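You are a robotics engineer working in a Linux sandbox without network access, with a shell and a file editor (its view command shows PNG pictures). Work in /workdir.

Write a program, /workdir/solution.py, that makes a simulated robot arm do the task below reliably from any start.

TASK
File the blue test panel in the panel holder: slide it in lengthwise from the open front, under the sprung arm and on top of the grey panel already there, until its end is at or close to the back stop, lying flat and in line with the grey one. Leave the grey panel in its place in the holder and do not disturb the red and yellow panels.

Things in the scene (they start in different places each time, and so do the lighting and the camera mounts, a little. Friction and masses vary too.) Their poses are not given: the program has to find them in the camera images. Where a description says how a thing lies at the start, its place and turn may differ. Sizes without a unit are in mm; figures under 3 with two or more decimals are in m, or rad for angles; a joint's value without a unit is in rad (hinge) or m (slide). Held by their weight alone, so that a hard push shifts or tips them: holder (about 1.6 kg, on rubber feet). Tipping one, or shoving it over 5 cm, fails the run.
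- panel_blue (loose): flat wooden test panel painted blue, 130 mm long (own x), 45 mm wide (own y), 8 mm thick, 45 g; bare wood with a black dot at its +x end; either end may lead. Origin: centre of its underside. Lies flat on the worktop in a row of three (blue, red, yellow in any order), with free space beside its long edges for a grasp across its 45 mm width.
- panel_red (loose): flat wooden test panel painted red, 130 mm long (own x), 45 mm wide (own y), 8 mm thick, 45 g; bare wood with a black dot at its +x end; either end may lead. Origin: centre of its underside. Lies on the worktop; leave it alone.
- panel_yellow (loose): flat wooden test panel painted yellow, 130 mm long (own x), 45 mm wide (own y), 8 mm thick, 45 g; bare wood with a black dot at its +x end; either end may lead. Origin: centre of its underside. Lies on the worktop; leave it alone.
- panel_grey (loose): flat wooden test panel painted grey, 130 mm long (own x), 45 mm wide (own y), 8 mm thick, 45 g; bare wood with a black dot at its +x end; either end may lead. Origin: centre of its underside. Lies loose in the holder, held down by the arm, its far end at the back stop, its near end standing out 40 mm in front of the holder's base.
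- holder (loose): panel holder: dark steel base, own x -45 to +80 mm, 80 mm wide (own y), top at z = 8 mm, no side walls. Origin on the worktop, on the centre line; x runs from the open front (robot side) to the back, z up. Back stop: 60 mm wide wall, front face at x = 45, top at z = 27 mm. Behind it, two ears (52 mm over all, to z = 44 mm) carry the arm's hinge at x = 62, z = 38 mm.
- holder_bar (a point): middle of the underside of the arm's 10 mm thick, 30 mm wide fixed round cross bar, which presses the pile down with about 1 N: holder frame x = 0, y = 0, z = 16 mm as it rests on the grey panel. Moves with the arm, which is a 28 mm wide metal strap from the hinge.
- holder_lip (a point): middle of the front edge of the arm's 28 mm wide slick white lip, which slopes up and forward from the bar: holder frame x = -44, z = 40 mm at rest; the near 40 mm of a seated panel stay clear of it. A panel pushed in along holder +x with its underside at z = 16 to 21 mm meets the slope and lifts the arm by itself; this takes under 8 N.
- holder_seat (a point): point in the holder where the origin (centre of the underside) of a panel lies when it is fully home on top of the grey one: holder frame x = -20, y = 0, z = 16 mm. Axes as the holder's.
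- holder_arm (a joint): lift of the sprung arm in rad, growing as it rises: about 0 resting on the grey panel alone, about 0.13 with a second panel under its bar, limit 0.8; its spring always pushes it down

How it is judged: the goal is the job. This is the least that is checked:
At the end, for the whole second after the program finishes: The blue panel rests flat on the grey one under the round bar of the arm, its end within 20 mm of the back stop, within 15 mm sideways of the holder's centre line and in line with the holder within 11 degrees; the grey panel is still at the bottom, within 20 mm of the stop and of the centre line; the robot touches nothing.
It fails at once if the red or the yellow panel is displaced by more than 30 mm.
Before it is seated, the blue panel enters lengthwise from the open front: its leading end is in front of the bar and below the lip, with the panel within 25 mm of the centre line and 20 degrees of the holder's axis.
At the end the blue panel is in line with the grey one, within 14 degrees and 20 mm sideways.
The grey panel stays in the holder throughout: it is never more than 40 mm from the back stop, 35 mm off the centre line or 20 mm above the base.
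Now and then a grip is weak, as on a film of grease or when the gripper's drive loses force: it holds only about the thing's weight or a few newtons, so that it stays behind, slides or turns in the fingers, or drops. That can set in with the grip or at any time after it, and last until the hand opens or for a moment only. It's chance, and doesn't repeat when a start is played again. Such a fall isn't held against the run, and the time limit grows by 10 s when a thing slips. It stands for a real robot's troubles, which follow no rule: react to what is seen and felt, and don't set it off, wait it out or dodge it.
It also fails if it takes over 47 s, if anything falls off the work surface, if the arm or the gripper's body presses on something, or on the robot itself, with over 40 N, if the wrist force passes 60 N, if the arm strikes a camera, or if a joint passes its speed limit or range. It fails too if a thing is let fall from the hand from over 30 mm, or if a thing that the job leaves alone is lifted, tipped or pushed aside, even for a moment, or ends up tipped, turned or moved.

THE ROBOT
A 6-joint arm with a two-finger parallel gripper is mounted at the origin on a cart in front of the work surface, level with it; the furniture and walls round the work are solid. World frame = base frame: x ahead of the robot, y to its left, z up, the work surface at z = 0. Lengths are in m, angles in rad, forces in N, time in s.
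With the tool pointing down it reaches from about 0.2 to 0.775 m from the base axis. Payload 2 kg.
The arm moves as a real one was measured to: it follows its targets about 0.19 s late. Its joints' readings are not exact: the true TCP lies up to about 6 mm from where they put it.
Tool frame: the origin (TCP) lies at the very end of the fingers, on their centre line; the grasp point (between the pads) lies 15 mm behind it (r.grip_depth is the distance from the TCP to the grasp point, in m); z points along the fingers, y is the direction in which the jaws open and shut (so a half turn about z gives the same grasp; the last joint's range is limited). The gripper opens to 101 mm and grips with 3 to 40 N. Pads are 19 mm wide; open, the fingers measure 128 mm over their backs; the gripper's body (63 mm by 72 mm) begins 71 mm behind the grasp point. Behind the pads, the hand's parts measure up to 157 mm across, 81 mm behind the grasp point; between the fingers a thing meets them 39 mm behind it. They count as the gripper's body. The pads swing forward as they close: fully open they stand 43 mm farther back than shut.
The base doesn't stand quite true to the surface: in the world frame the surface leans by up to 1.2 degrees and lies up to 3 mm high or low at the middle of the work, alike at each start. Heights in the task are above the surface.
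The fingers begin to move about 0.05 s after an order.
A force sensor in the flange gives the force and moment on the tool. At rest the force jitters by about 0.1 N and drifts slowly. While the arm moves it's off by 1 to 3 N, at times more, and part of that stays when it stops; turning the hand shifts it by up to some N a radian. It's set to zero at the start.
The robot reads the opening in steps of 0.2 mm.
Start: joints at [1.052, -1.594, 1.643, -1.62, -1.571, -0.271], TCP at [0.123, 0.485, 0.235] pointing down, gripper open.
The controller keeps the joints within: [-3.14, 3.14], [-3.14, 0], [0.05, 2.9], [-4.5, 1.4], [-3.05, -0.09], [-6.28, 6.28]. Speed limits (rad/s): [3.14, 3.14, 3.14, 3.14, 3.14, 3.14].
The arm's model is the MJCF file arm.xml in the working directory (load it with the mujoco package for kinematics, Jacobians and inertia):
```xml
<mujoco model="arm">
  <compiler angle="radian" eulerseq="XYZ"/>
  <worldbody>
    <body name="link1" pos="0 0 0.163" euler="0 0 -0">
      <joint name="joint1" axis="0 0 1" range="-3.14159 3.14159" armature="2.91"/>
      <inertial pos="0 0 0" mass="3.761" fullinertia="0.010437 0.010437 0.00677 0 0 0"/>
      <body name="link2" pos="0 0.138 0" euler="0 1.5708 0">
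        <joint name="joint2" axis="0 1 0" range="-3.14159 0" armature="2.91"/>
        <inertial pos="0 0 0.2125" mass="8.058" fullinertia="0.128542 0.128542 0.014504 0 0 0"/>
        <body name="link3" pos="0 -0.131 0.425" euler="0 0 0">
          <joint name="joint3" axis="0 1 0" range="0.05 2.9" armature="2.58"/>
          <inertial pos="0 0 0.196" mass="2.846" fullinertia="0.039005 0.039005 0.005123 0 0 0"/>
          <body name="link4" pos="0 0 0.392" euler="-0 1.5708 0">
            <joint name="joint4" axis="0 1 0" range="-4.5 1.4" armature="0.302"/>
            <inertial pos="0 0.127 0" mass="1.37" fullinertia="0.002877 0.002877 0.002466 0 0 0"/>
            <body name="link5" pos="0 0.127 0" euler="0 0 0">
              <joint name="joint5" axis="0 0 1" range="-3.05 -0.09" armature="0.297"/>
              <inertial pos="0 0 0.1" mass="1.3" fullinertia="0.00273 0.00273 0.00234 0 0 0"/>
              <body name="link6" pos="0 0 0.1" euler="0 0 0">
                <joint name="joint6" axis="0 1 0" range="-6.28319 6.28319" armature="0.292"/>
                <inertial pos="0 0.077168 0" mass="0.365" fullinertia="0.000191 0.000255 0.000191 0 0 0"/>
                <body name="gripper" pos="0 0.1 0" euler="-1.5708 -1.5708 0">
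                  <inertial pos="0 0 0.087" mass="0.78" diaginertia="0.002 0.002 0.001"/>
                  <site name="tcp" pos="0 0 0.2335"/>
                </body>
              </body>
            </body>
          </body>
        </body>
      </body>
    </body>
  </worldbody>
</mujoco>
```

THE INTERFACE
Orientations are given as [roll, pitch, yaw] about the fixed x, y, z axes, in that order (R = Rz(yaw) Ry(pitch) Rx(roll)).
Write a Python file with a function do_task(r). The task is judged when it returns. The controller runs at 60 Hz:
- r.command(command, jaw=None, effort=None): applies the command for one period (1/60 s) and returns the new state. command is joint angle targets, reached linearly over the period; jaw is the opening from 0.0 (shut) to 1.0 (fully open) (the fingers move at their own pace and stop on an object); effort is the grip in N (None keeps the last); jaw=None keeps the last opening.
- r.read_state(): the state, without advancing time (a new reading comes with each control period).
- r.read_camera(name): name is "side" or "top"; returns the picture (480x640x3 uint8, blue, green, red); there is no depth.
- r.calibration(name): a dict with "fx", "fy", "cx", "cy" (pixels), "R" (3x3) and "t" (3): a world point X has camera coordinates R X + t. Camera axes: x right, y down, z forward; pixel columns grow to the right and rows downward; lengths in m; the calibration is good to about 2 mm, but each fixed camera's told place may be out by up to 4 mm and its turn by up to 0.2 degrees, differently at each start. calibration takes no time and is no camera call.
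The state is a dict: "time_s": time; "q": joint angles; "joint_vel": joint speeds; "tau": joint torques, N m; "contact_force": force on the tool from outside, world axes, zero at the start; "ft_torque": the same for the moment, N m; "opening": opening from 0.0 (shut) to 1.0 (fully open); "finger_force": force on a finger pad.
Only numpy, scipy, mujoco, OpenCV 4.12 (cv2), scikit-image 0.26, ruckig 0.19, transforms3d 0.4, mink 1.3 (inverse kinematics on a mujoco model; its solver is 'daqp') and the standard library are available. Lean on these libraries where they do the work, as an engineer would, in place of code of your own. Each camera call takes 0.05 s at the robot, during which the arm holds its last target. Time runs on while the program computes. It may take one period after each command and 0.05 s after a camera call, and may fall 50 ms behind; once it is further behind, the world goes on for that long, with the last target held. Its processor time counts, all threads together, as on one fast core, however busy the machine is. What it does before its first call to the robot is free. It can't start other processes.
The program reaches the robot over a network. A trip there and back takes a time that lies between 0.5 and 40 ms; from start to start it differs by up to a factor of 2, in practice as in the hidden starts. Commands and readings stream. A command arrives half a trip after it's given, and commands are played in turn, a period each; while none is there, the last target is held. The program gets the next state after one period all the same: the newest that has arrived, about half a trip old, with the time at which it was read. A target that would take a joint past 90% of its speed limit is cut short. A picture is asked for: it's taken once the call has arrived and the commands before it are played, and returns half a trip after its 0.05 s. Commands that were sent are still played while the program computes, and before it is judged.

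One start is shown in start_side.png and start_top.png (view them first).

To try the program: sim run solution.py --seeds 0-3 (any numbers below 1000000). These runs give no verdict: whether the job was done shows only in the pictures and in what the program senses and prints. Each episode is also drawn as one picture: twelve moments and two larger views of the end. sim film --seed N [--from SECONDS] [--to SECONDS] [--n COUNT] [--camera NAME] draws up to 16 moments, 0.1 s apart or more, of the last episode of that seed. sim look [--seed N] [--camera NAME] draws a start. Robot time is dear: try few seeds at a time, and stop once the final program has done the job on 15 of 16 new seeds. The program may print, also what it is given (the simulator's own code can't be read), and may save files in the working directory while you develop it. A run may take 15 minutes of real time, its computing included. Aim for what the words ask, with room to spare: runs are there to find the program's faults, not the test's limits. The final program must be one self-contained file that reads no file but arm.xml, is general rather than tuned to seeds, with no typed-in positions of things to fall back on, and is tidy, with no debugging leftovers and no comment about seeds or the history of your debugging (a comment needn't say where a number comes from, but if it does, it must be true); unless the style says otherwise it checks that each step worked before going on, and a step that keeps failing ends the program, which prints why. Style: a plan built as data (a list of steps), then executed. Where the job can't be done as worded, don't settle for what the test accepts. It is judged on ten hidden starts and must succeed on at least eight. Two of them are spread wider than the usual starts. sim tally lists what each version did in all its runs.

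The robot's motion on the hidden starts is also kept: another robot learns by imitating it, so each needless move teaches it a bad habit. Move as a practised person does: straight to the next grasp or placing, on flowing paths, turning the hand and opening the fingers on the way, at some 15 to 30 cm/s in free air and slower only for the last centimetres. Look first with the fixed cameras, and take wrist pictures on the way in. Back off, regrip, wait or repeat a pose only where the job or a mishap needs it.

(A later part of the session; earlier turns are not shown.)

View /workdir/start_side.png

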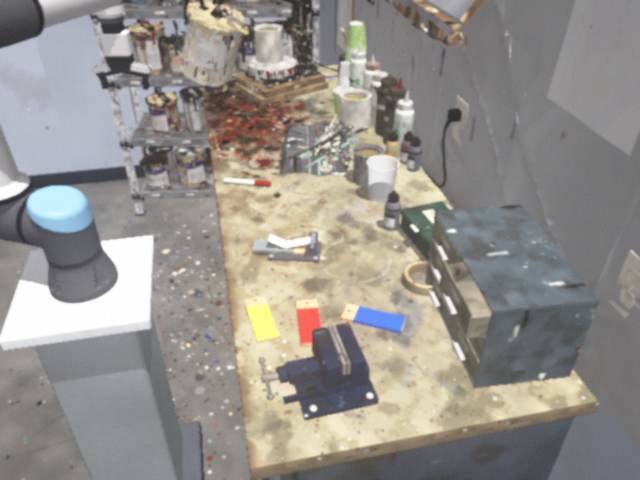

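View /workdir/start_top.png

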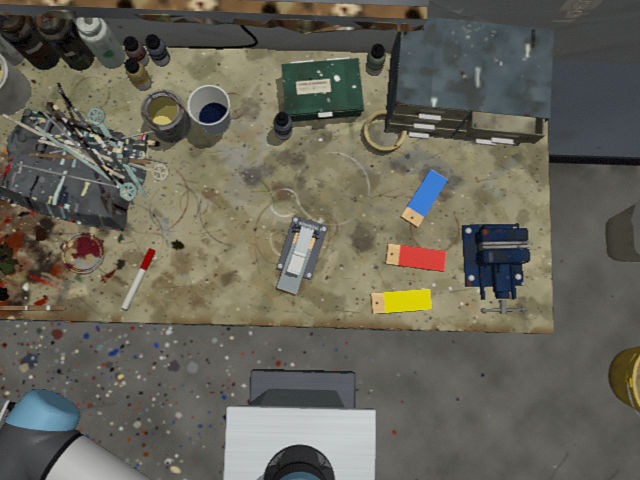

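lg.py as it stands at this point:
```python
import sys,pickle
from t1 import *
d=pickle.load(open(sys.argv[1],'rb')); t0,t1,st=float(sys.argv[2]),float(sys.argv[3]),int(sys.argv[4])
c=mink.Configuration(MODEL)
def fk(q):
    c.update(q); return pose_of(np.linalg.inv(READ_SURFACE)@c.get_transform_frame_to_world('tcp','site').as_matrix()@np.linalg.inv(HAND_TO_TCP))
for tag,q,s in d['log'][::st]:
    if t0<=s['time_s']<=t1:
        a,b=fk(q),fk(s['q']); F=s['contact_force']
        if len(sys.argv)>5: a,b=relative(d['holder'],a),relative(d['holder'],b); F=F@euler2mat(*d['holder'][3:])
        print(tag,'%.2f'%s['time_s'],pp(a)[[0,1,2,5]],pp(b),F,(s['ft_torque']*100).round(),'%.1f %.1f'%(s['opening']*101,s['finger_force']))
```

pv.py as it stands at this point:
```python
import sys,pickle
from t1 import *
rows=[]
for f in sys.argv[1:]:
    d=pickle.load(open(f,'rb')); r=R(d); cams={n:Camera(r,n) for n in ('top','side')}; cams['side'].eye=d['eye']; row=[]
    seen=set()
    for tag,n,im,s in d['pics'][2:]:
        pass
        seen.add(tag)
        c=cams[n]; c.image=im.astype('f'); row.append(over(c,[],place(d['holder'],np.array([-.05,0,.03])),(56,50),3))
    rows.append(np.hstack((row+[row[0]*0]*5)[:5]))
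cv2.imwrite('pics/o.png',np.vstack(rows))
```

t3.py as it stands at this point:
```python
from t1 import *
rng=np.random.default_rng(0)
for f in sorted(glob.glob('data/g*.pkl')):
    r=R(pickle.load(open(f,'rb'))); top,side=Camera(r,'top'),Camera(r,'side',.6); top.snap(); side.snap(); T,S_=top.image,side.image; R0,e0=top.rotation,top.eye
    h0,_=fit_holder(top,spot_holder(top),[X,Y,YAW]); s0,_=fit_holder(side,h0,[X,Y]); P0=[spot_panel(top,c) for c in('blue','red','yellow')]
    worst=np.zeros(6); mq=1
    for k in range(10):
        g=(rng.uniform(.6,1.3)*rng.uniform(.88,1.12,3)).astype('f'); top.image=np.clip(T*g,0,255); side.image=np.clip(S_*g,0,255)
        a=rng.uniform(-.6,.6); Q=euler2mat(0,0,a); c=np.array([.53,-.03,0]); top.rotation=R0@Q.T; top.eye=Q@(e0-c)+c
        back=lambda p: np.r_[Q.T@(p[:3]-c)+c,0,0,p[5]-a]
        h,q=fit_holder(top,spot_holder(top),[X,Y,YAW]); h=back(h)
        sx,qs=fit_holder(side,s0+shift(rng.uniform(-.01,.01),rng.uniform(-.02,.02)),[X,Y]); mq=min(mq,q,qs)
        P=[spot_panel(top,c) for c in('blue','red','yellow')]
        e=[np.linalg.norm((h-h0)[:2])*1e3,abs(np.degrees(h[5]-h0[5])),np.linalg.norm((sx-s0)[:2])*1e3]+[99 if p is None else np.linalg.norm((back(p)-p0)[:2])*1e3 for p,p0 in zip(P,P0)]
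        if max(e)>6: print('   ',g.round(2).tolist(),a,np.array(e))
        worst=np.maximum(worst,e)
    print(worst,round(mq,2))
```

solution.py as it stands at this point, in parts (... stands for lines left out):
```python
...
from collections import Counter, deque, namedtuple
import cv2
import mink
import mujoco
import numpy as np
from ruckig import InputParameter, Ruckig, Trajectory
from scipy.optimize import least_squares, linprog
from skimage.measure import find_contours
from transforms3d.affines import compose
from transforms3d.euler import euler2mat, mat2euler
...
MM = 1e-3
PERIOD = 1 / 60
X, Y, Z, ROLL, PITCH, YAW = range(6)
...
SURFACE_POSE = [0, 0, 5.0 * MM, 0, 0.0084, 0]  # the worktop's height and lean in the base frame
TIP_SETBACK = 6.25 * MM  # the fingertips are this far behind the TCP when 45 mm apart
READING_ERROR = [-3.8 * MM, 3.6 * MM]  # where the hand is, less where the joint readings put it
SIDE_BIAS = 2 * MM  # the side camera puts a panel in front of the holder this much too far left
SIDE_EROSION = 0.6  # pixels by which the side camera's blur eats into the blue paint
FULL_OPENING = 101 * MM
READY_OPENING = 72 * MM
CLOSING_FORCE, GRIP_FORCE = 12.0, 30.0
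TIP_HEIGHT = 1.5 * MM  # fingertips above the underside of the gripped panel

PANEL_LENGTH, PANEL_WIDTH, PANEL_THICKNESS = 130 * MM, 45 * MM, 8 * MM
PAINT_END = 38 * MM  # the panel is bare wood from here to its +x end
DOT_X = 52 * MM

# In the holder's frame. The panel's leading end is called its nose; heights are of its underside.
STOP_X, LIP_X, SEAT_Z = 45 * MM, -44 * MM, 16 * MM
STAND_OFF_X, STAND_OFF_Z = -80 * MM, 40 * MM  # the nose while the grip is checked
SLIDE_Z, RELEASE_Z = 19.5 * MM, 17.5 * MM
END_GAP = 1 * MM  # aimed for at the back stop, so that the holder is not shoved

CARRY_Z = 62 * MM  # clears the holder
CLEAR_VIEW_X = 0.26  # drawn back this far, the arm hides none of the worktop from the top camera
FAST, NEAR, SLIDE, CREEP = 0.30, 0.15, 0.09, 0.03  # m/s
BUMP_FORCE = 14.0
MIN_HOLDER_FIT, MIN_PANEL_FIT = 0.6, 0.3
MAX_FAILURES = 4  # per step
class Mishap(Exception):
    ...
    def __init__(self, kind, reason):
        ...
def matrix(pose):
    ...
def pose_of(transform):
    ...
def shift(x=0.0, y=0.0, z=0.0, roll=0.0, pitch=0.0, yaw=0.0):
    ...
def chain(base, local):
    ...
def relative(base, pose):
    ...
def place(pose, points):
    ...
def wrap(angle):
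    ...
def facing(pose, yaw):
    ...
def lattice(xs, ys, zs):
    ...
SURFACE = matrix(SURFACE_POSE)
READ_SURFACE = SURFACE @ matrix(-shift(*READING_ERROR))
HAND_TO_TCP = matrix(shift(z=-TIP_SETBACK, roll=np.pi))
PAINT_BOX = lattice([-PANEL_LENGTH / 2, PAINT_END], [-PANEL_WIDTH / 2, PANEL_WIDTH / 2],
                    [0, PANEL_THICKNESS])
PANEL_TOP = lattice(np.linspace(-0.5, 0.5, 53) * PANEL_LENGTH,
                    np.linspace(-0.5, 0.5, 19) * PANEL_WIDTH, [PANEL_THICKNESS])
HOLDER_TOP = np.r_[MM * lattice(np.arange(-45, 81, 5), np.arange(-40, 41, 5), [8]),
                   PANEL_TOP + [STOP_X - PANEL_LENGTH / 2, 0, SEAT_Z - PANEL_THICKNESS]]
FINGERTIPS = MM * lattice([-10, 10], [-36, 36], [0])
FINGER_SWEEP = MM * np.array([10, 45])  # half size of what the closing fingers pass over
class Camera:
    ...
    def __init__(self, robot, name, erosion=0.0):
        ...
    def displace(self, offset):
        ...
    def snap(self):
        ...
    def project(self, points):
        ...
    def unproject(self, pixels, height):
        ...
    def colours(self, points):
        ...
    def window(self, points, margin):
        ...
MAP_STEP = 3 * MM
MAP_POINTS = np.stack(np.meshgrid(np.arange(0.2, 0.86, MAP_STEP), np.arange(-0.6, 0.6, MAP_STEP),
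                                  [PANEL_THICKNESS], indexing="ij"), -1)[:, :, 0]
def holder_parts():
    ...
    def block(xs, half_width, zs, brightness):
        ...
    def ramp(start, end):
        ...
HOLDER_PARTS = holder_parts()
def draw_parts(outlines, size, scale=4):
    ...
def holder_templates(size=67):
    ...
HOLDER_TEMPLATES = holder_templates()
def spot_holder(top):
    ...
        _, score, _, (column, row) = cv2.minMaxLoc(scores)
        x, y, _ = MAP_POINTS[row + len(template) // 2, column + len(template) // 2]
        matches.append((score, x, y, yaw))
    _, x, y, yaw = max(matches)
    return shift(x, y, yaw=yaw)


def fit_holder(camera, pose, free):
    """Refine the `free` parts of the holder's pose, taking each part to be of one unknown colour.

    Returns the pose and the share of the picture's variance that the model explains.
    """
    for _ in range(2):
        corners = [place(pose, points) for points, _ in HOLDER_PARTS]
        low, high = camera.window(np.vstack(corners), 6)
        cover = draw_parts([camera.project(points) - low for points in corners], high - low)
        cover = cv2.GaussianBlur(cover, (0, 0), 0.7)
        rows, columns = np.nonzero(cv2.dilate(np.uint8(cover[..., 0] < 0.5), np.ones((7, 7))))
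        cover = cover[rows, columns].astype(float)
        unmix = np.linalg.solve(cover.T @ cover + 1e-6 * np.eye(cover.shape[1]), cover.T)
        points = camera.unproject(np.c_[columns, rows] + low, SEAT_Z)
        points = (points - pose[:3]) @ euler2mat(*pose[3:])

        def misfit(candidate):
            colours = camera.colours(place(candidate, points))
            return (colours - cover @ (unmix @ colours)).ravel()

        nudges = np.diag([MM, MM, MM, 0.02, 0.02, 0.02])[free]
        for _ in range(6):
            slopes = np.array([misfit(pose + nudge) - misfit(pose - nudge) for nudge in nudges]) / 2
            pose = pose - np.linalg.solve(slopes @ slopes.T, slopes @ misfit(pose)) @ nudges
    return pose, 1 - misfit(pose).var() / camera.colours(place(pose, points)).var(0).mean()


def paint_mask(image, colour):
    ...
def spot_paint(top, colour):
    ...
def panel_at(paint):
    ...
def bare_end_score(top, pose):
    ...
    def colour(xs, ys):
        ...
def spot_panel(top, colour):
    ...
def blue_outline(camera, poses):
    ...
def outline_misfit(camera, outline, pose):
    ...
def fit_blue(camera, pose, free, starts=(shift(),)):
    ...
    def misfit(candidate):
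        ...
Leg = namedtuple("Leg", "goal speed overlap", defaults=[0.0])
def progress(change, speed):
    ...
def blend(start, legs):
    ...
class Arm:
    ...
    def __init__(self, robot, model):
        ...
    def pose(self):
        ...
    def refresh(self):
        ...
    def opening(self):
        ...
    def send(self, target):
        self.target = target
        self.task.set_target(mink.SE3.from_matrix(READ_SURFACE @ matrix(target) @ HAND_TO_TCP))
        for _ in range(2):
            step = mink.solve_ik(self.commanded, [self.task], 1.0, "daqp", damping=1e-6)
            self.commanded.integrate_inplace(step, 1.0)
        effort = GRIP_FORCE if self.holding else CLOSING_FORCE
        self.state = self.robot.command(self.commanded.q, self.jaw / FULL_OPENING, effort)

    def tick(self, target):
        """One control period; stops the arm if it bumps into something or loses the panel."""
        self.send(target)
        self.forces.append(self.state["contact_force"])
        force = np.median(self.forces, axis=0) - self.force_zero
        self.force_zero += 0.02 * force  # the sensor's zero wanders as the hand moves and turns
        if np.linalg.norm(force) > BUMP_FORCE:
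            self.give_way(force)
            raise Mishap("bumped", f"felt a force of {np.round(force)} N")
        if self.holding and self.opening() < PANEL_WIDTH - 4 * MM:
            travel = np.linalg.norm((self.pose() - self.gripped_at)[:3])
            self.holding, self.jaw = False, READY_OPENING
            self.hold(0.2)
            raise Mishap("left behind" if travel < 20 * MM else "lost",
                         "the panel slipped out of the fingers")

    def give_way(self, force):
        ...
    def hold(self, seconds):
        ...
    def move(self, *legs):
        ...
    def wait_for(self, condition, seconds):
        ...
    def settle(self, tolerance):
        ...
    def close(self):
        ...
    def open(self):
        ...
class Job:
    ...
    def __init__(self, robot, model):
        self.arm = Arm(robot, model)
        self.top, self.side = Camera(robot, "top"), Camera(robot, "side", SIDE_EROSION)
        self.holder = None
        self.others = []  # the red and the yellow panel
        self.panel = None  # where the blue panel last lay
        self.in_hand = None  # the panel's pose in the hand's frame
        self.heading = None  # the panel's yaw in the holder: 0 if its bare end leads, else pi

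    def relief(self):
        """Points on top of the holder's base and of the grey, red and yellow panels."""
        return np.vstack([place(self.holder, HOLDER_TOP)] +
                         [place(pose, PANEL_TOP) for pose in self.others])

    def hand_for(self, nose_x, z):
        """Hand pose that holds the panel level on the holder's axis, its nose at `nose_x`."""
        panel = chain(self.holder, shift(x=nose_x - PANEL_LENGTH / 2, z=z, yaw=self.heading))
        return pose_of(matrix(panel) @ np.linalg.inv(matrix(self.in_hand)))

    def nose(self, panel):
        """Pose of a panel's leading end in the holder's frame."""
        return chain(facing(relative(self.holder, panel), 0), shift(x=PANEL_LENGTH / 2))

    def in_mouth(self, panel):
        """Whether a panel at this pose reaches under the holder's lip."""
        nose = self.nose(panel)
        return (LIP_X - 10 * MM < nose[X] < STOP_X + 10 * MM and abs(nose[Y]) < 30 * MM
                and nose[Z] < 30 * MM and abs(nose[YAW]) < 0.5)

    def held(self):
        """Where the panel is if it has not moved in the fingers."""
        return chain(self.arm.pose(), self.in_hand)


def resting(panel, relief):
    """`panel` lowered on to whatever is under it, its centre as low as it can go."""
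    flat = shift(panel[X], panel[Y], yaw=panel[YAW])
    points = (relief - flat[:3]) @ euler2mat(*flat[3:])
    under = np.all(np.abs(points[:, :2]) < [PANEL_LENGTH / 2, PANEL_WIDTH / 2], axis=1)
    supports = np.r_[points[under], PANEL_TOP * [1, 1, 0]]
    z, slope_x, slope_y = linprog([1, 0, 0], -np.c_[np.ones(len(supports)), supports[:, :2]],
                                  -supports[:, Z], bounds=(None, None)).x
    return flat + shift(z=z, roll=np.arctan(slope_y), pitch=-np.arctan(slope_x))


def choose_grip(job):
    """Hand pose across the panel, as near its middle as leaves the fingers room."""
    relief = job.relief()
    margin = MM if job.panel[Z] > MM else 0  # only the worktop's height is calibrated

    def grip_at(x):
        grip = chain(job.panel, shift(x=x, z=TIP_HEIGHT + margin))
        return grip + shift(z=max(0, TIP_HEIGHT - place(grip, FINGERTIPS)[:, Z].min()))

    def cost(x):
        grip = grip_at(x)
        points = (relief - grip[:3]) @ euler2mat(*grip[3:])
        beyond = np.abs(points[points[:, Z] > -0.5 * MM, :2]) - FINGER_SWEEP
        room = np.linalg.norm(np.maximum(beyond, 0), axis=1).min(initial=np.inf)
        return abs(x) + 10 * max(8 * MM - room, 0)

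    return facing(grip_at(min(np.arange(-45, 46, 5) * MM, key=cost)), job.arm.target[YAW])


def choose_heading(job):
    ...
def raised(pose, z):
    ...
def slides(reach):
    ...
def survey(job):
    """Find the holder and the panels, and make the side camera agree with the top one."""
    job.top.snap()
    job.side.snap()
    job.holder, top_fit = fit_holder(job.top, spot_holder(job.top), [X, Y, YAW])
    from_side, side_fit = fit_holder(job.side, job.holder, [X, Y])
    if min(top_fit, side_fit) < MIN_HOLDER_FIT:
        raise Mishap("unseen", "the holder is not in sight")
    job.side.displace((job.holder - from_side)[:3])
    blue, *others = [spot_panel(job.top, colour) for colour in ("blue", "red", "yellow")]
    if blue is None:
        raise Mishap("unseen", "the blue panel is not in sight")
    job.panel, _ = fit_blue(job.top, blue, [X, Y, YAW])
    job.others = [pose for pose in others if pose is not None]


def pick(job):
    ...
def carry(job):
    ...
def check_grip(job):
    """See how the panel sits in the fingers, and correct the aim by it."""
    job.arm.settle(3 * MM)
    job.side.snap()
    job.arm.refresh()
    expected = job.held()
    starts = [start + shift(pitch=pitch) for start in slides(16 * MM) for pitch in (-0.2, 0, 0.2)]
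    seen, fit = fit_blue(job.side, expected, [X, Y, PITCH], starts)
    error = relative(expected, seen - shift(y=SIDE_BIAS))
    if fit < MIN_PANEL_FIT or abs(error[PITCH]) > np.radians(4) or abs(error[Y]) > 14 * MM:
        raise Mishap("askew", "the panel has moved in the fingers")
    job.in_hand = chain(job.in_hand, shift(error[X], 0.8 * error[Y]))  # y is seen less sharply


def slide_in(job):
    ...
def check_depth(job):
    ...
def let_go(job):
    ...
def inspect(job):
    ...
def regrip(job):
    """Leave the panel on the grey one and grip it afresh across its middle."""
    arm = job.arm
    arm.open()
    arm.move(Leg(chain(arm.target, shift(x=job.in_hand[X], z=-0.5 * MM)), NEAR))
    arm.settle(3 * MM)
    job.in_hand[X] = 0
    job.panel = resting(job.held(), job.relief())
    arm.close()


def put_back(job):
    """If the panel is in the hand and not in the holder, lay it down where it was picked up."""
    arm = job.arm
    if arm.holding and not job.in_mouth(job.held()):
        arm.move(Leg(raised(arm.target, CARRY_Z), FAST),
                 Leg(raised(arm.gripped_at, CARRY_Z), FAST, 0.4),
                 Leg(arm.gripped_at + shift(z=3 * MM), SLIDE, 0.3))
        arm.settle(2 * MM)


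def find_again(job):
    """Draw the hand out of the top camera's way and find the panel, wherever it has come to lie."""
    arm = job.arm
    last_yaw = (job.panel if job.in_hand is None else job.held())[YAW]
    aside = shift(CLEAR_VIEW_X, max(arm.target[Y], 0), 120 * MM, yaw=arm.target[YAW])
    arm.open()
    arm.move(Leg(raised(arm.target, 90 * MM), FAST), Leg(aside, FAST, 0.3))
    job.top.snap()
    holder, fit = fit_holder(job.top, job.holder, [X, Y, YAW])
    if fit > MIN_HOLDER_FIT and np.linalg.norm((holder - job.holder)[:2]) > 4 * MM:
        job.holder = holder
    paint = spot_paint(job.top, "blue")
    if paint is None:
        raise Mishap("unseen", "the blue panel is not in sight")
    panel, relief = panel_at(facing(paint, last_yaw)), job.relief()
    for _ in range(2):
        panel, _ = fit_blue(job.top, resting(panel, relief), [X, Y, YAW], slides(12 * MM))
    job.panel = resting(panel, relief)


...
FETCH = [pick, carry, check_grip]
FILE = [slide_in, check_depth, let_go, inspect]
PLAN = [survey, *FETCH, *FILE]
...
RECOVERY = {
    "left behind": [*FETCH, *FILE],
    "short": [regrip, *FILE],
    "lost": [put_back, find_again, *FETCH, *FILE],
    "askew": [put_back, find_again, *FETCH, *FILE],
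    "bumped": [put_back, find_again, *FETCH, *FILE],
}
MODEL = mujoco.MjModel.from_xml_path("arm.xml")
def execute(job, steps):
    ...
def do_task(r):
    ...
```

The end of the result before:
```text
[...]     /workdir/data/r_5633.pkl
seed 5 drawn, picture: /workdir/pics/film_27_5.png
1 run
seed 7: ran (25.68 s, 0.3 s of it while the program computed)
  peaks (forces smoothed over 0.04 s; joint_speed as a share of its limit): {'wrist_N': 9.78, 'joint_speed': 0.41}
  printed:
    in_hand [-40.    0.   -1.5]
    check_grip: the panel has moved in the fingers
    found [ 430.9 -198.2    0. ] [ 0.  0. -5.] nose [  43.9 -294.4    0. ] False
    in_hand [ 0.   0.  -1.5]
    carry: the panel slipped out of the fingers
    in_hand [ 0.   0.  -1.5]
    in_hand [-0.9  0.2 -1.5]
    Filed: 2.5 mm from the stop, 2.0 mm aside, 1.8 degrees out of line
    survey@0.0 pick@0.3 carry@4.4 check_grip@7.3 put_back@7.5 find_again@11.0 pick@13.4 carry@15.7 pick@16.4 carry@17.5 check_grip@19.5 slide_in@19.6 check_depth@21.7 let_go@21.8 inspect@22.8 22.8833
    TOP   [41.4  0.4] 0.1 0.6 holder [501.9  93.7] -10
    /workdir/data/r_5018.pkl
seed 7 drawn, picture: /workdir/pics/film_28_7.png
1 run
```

```bash
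cd /workdir; python lg.py data/r_5633.pkl 7.0 9.3 5 h | cut -c1-190; python pv.py data/r_5633.pkl; sim film --seed 5 --from 7 --to 16 --n 12
```

View /workdir/pics/o.png

View /workdir/pics/film_27_5.png

```text
slide_in 7.08 [-123.7    1.    24.6    0. ] [-137.     0.4   35.2    0.    -0.     0. ] [ 3.2 -1.5 -0.3] [-11. -19. -10.] 43.8 28.8
slide_in 7.16 [-117.6    1.2   21.8    0. ] [-131.6    0.7   30.9    0.    -0.     0. ] [ 3.2 -1.7 -0.4] [-15. -22.  -8.] 43.8 28.8
slide_in 7.24 [-110.6    1.3   21.     0. ] [-125.8    0.9   26.7   -0.     0.    -0. ] [ 3.6 -1.5 -0.5] [-13. -22.  -9.] 43.8 28.8
slide_in 7.33 [-103.2    1.3   21.     0. ] [-119.7    1.1   23.8   -0.     0.     0. ] [ 3.7 -1.3 -0.2] [-11. -21.  -9.] 43.8 28.8
slide_in 7.41 [-95.7   1.3  21.    0. ] [-112.9    1.2   22.2   -0.     0.     0. ] [ 3.7 -1.6 -0.1] [-11. -21. -10.] 45.3 1.3
slide_in 7.49 [-88.2   1.3  21.    0. ] [-105.7    1.3   21.6   -0.     0.     0. ] [ 4.6 -0.9  0. ] [-11. -25. -11.] 52.0 0.0
slide_in 7.58 [-80.7   1.3  21.    0. ] [-98.3   1.3  21.3  -0.    0.    0. ] [ 3.8 -1.4 -0.4] [-12. -24.  -9.] 52.0 0.0
slide_in 7.66 [-73.2   1.3  21.    0. ] [-90.9   1.3  21.2   0.    0.   -0. ] [ 3.7 -1.3 -0.1] [-13. -24. -10.] 50.8 0.0
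slide_in 7.74 [-65.7   1.3  21.    0. ] [-83.4   1.3  21.2   0.    0.    0. ] [ 2.7 -0.8  1.5] [ -5.  11. -11.] 43.3 28.5
slide_in 7.83 [-58.2   1.3  21.    0. ] [-75.9   1.3  21.2   0.    0.    0. ] [ 3.  -1.4  1. ] [-10.   5. -10.] 43.3 28.3
slide_in 7.91 [-50.7   1.3  21.    0. ] [-68.4   1.3  21.1   0.    0.   -0. ] [ 3.4 -1.7  1.7] [-8. 10. -8.] 43.3 28.3
slide_in 7.99 [-43.2   1.3  21.    0. ] [-60.9   1.3  21.1   0.    0.   -0. ] [ 3.5 -1.3  1.3] [ -8.   8. -10.] 43.3 28.4
slide_in 8.07 [-35.7   1.3  21.    0. ] [-53.5   1.3  21.1   0.    0.    0. ] [ 3.1 -1.   1.9] [ -4.  13. -10.] 43.3 28.4
slide_in 8.16 [-29.2   1.3  21.    0. ] [-46.1   1.4  21.1   0.    0.    0. ] [-4.  -1.3 13.7] [ 27. 251. -10.] 43.3 29.6
slide_in 8.24 [-45.6   1.3  23.    0. ] [-39.    1.5  21.7   0.    0.    0. ] [-2.6 -1.  20.6] [ 20. 257.  -8.] 43.3 30.6
slide_in 8.32 [-45.6   1.3  23.    0. ] [-39.1   1.5  22.4   0.   -0.1   0. ] [ 5.1 -0.8  4.6] [ -8. -41. -11.] 43.3 28.8
slide_in 8.41 [-45.6   1.3  23.    0. ] [-42.7   1.3  22.3   0.    0.    0. ] [ 3.5 -0.7 -3. ] [ -5.  10. -14.] 43.3 29.2
find_again 8.49 [-45.6   1.3  23.    0. ] [-44.5   1.3  22.5   0.    0.1   0. ] [ 3.7 -0.9 -2.5] [ -6.   3. -13.] 43.3 29.2
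find_again 8.57 [-45.4   1.2  24.3   0. ] [-45.3   1.3  22.7   0.    0.1   0. ] [ 4.6 -0.9 -0. ] [-12. -25. -13.] 46.9 0.0
find_again 8.66 [-45.4   1.2  24.3   0. ] [-45.3   1.3  23.5   0.    0.    0. ] [ 4.2 -1.   0.2] [-11. -26. -12.] 57.5 0.0
find_again 8.74 [-45.4   1.2  24.3   0. ] [-45.3   1.2  23.9   0.    0.1   0. ] [ 4.4 -1.2  0.2] [-13. -26. -12.] 68.0 0.0
find_again 8.82 [-45.4   1.2  24.3   0. ] [-45.4   1.2  24.1   0.    0.1   0. ] [ 4.1 -1.4  0. ] [-12. -25. -11.] 72.1 0.0
find_again 8.91 [-45.4   1.2  25.4   0. ] [-45.4   1.2  24.2   0.    0.1   0. ] [ 4.1 -1.5 -0.2] [-14. -26. -11.] 72.1 0.0
find_again 8.99 [-45.4   1.2  29.6   0. ] [-45.4   1.2  24.5   0.    0.1   0. ] [ 4.2 -1.5 -0.1] [-13. -27. -11.] 72.1 0.0
find_again 9.07 [-45.4   1.2  38.7   0. ] [-45.5   1.2  26.    0.    0.1   0. ] [ 4.5 -1.1 -0.6] [-12. -30. -13.] 72.1 0.0
find_again 9.16 [-45.4   1.2  51.2   0. ] [-45.6   1.2  30.1   0.    0.1  -0. ] [ 4.  -1.1 -0.4] [-13. -27. -11.] 72.1 0.0
find_again 9.24 [-45.4   1.2  64.7   0. ] [-45.5   1.2  37.8   0.    0.1   0. ] [ 4.  -1.3  0.1] [-11. -27. -11.] 72.1 0.0
picture: /workdir/pics/part_1_5.png
```

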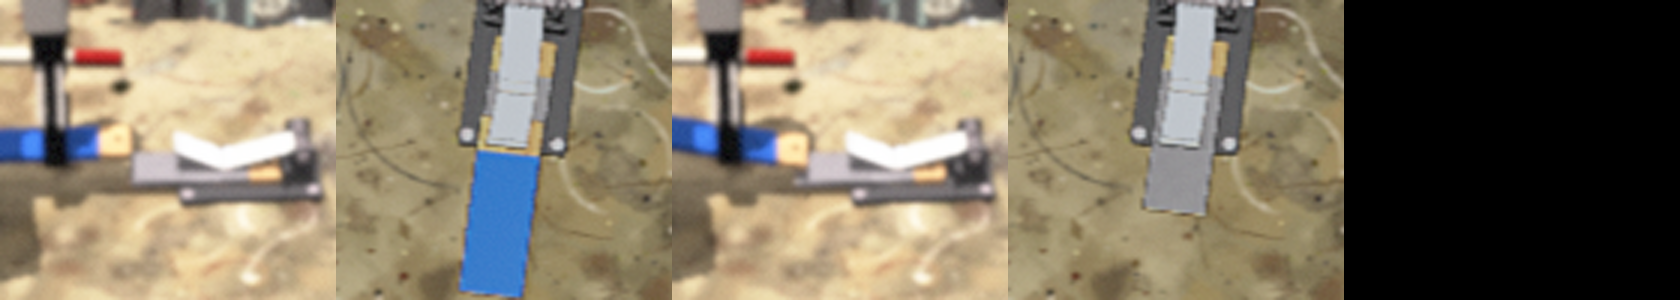

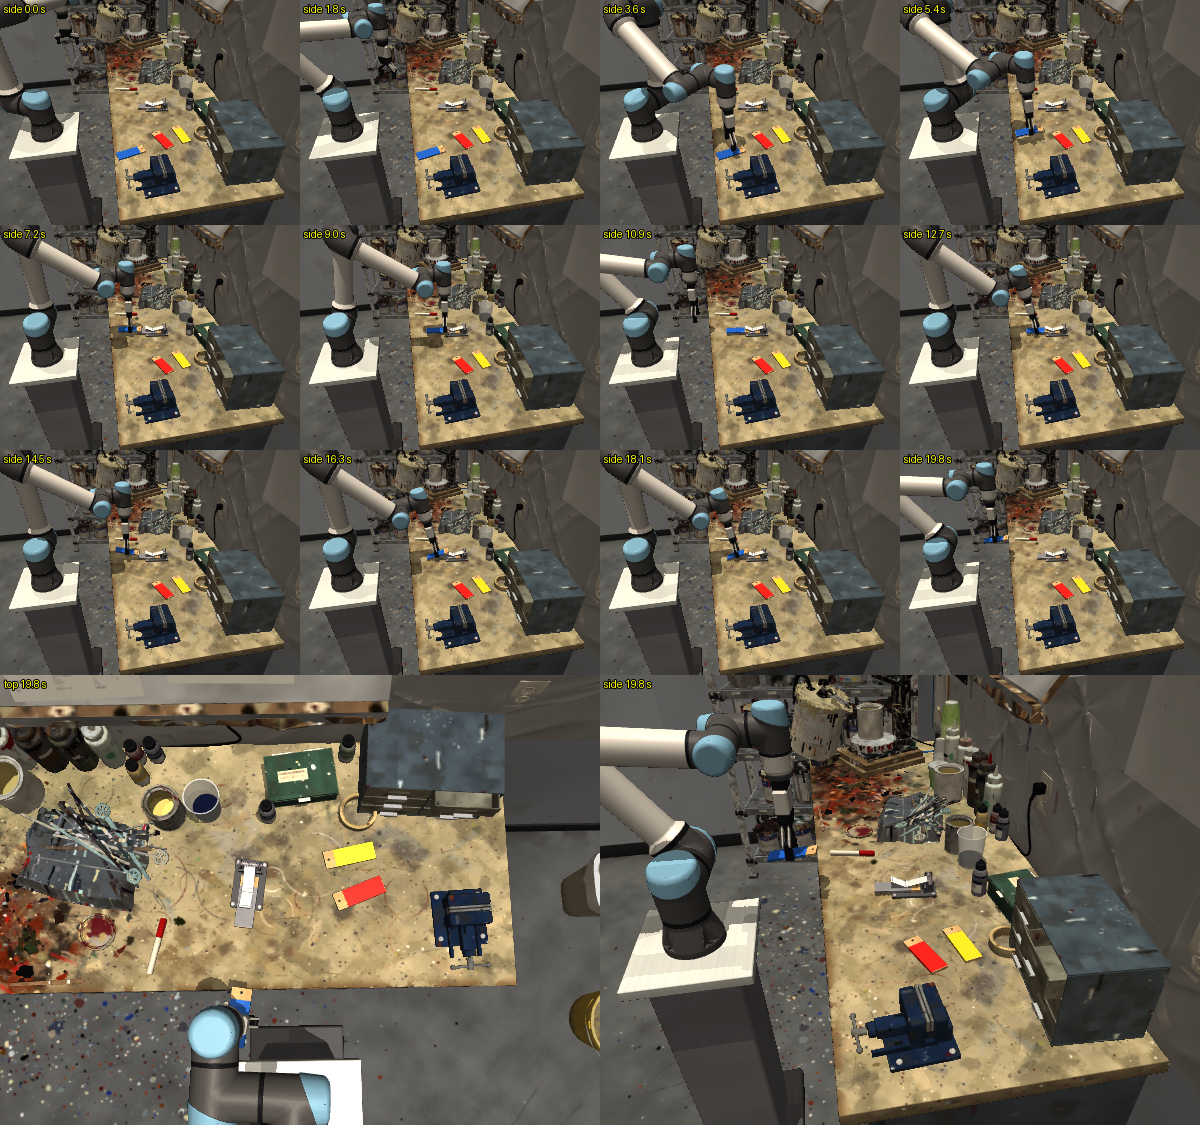

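```bash
cd /workdir; python - <<'E'
s=open('solution.py').read()
def rep(a,b):
    global s
    assert s.count(a)==1,(a,s.count(a)); s=s.replace(a,b)
rep("def fit_holder(camera, pose, free):","def fit_holder(camera, pose, free, starts=(shift(),)):")
rep('''    Returns the pose and the share of the picture's variance that the model explains.
    """
    for _ in range(2):''','''    Begins at the best of the offsets `starts`. Returns the pose and the share of the picture's
    variance that the model explains.
    """
    for offsets in (starts, [shift()]):''')
rep('''        nudges = np.diag''','''        def explained(candidate):
            colours = camera.colours(place(candidate, points))
            return 1 - misfit(candidate).var() / colours.var(0).mean()

        pose = max((pose + offset for offset in offsets), key=explained)
        nudges = np.diag''')
rep("    return pose, 1 - misfit(pose).var() / camera.colours(place(pose, points)).var(0).mean()","    return pose, explained(pose)")
rep("    from_side, side_fit = fit_holder(job.side, job.holder, [X, Y])","""    starts = [shift(x * MM, y * MM) for x in range(-10, 11, 5) for y in range(-24, 25, 6)]
    from_side, side_fit = fit_holder(job.side, job.holder, [X, Y], starts)""")
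rep('''        self.forces.append(self.state["contact_force"])
        force =''','''        force =''')
rep('''self.jaw / FULL_OPENING, effort)
''','''self.jaw / FULL_OPENING, effort)
        self.forces.append(self.state["contact_force"])
''')
rep("and nose[Z] < 30 * MM","and nose[Z] < LIP_Z - 4 * MM")
rep("STOP_X, LIP_X, SEAT_Z = 45 * MM, -44 * MM, 16 * MM","STOP_X, SEAT_Z = 45 * MM, 16 * MM\nLIP_X, LIP_Z = -44 * MM, 40 * MM")
a=s.index('def resting'); b=s.index('def choose_grip')
s=s[:a]+'''def resting(job, panel):
    """`panel` lowered on to whatever is under it, its centre as low as it can go."""
    flat = shift(panel[X], panel[Y], yaw=panel[YAW])
    points = (job.relief() - flat[:3]) @ euler2mat(*flat[3:])
    under = np.all(np.abs(points[:, :2]) < [PANEL_LENGTH / 2, PANEL_WIDTH / 2], axis=1)
    supports = np.r_[points[under], PANEL_TOP * [1, 1, 0]]
    rows, limits = -np.c_[np.ones(len(supports)), supports[:, :2]], -supports[:, Z]
    bounds = [(None, None)] * 3
    if job.in_mouth(flat):  # the lip holds the nose down, and level from side to side
        lip_z = np.interp(job.nose(flat)[X], [LIP_X, 0], [LIP_Z, SEAT_Z])
        to_nose = np.sign(np.cos(flat[YAW] - job.holder[YAW])) * PANEL_LENGTH / 2
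        rows = np.r_[rows, [[1, to_nose, 0]]]
        limits = np.r_[limits, max(lip_z - PANEL_THICKNESS, SEAT_Z)]
        bounds[2] = (0, 0)
    z, slope_x, slope_y = linprog([1, 0, 0], rows, limits, bounds=bounds).x
    return flat + shift(z=z, roll=np.arctan(slope_y), pitch=-np.arctan(slope_x))


'''+s[b:]
rep("resting(job.held(), job.relief())","resting(job, job.held())")
rep("    panel, relief = panel_at(facing(paint, last_yaw)), job.relief()","    panel = panel_at(facing(paint, last_yaw))")
s=s.replace("resting(panel, relief)","resting(job, panel)")
rep('''    if fit < MIN_PANEL_FIT or abs(error[PITCH]) > np.radians(4) or abs(error[Y]) > 14 * MM:
        raise Mishap("askew", "the panel has moved in the fingers")
    job.in_hand = chain(job.in_hand, shift(error[X], 0.8 * error[Y]))  # y is seen less sharply
''','''    pitch = error[PITCH] if abs(error[PITCH]) > np.radians(2.5) else 0.0
    if (fit < MIN_PANEL_FIT or abs(error[Y]) > 14 * MM or abs(pitch) > np.radians(8)
            or abs(pitch * job.in_hand[X]) > 2 * MM):
        raise Mishap("askew", "the panel has moved in the fingers")
    sideways = 0.8 * error[Y]  # seen less sharply than the rest, so not taken in full
    job.in_hand = chain(job.in_hand, shift(error[X], sideways, pitch=pitch))
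''')
a=s.index('def put_back'); b=s.index('def find_again')
s=s[:a]+'''def put_back(job):
    """If the panel is in the hand and not in the holder, lay it down where it lay at first."""
    arm = job.arm
    if not arm.holding or job.in_mouth(job.held()):
        return
    down = job.hand_at(facing(job.first_place, job.held()[YAW]) + shift(z=3 * MM))
    try:
        arm.move(Leg(raised(arm.target, CARRY_Z), FAST), Leg(raised(down, CARRY_Z), FAST, 0.4),
                 Leg(down + shift(z=12 * MM), NEAR, 0.3), Leg(down, CREEP, 0.2))
        arm.settle(2 * MM)
    except Mishap as mishap:
        touched_down = mishap.kind == "bumped" and job.held()[Z] < 20 * MM
        if not touched_down:
            raise


'''+s[b:]
rep('''    def hand_for(self, nose_x, z):
        """Hand pose that holds the panel level on the holder's axis, its nose at `nose_x`."""
        panel = chain(self.holder, shift(x=nose_x - PANEL_LENGTH / 2, z=z, yaw=self.heading))
        return pose_of(matrix(panel) @ np.linalg.inv(matrix(self.in_hand)))
''','''    def hand_at(self, panel):
        """Hand pose that holds the panel at the pose `panel`."""
        return pose_of(matrix(panel) @ np.linalg.inv(matrix(self.in_hand)))

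    def hand_for(self, nose_x, z):
        """Hand pose that holds the panel level on the holder's axis, its nose at `nose_x`."""
        panel = shift(x=nose_x - PANEL_LENGTH / 2, z=z, yaw=self.heading)
        return self.hand_at(chain(self.holder, panel))
''')
rep("        self.panel = None  # where","        self.first_place = None  # where the blue panel lay at the start\n        self.panel = None  # where")
rep("    job.others = [pose","    job.first_place = job.panel\n    job.others = [pose")
open('solution.py','w').write(s)
E
sed -i 's/sx,qs=fit_holder(side,\(.*\),\[X,Y\]); mq/sx,qs=fit_holder(side,\1,[X,Y],[shift(x*MM,y*MM) for x in range(-10,11,5) for y in range(-24,25,6)]); mq/' t3.py; python t3.py
cat > f_drop.py <<'E'
def fault(job):
    n=[0]
    def hook(s,j,e):
        if n[0] or (s.tag=='slide_in' and job.nose(job.held())[X]>-.068): n[0]+=1
        return (72/101,e) if 0<n[0]<40 else (j,e)
    return hook
E
for p in tilt:5 drop:6; do cat solution.py devtail.py f_${p%:*}.py > dev_${p%:*}.py; sim run dev_${p%:*}.py --seeds ${p#*:}; done
```

```text
[0.9 0.1 2.4 1.  0.3 0.6] 0.75
[0.7 0.6 2.7 1.2 0.7 0.7] 0.69
[1.  0.2 1.5 0.8 0.4 0.5] 0.75
[1.2 0.6 2.1 0.7 0.4 1. ] 0.74
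[0.9 0.2 2.1 0.8 0.4 1.4] 0.82
[1.1 0.1 1.7 1.1 0.6 0.7] 0.79
[0.6 0.3 1.7 0.8 1.1 0.9] 0.79
[0.7 0.5 1.8 0.5 0.3 0.8] 0.75
seed 5: ran (18.76 s, 0.31 s of it while the program computed)
  peaks (forces smoothed over 0.04 s; joint_speed as a share of its limit): {'wrist_N': 21.08, 'joint_speed': 0.33}
  printed:
    in_hand [ 0.   0.  -1.5]
    in_hand [-4.3 -1.3 -1.5]
    slide_in: felt a force of [-8.  1. 13.] N
    found [477.7 122.9  15.9] [ 0.  -3.3 -7.9] nose [-21.5  -0.   19.7] True
    in_hand [-0.   0.  -2.5]
    in_hand [-1.4 -1.  -2.5]
    Filed: 1.8 mm from the stop, 2.9 mm aside, 0.3 degrees out of line
    survey@0.0 pick@0.4 carry@4.4 check_grip@6.5 slide_in@6.7 put_back@8.5 find_again@8.5 pick@10.7 carry@12.8 check_grip@13.3 slide_in@13.3 check_depth@14.7 let_go@14.8 inspect@15.8 15.8667
    TOP   [44.7  0.9] 0.4 0.63 holder [563.3 111.1] -8
    /workdir/data/r_5633.pkl
seed 5 drawn, picture: /workdir/pics/film_29_5.png
1 run
seed 6: ran (20.14 s, 0.19 s of it while the program computed)
  peaks (forces smoothed over 0.04 s; joint_speed as a share of its limit): {'wrist_N': 7.55, 'joint_speed': 0.51}
  printed:
    in_hand [ 0.   0.  -1.5]
    in_hand [-0.2 -2.3 -1.5]
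    slide_in: the panel slipped out of the fingers
    found [483.4 116.9  10.7] [   3.5    8.2 -161.2] nose [-59.9  30.2  19.9] False
    in_hand [ 0.   0.  -2.5]
    in_hand [ 2.2 -1.3 -2.5]
    Filed: 1.5 mm from the stop, 0.7 mm aside, 0.5 degrees out of line
    survey@0.0 pick@0.3 carry@4.3 check_grip@6.2 slide_in@6.4 put_back@8.2 find_again@8.2 pick@10.5 carry@12.7 check_grip@13.8 slide_in@13.9 check_depth@16.0 let_go@16.1 inspect@17.1 17.1667
    TOP   [42.7  0.1] -0.2 0.57 holder [601.9 103.1] -4
    /workdir/data/r_6018.pkl
seed 6 drawn, picture: /workdir/pics/film_30_6.png
1 run
```

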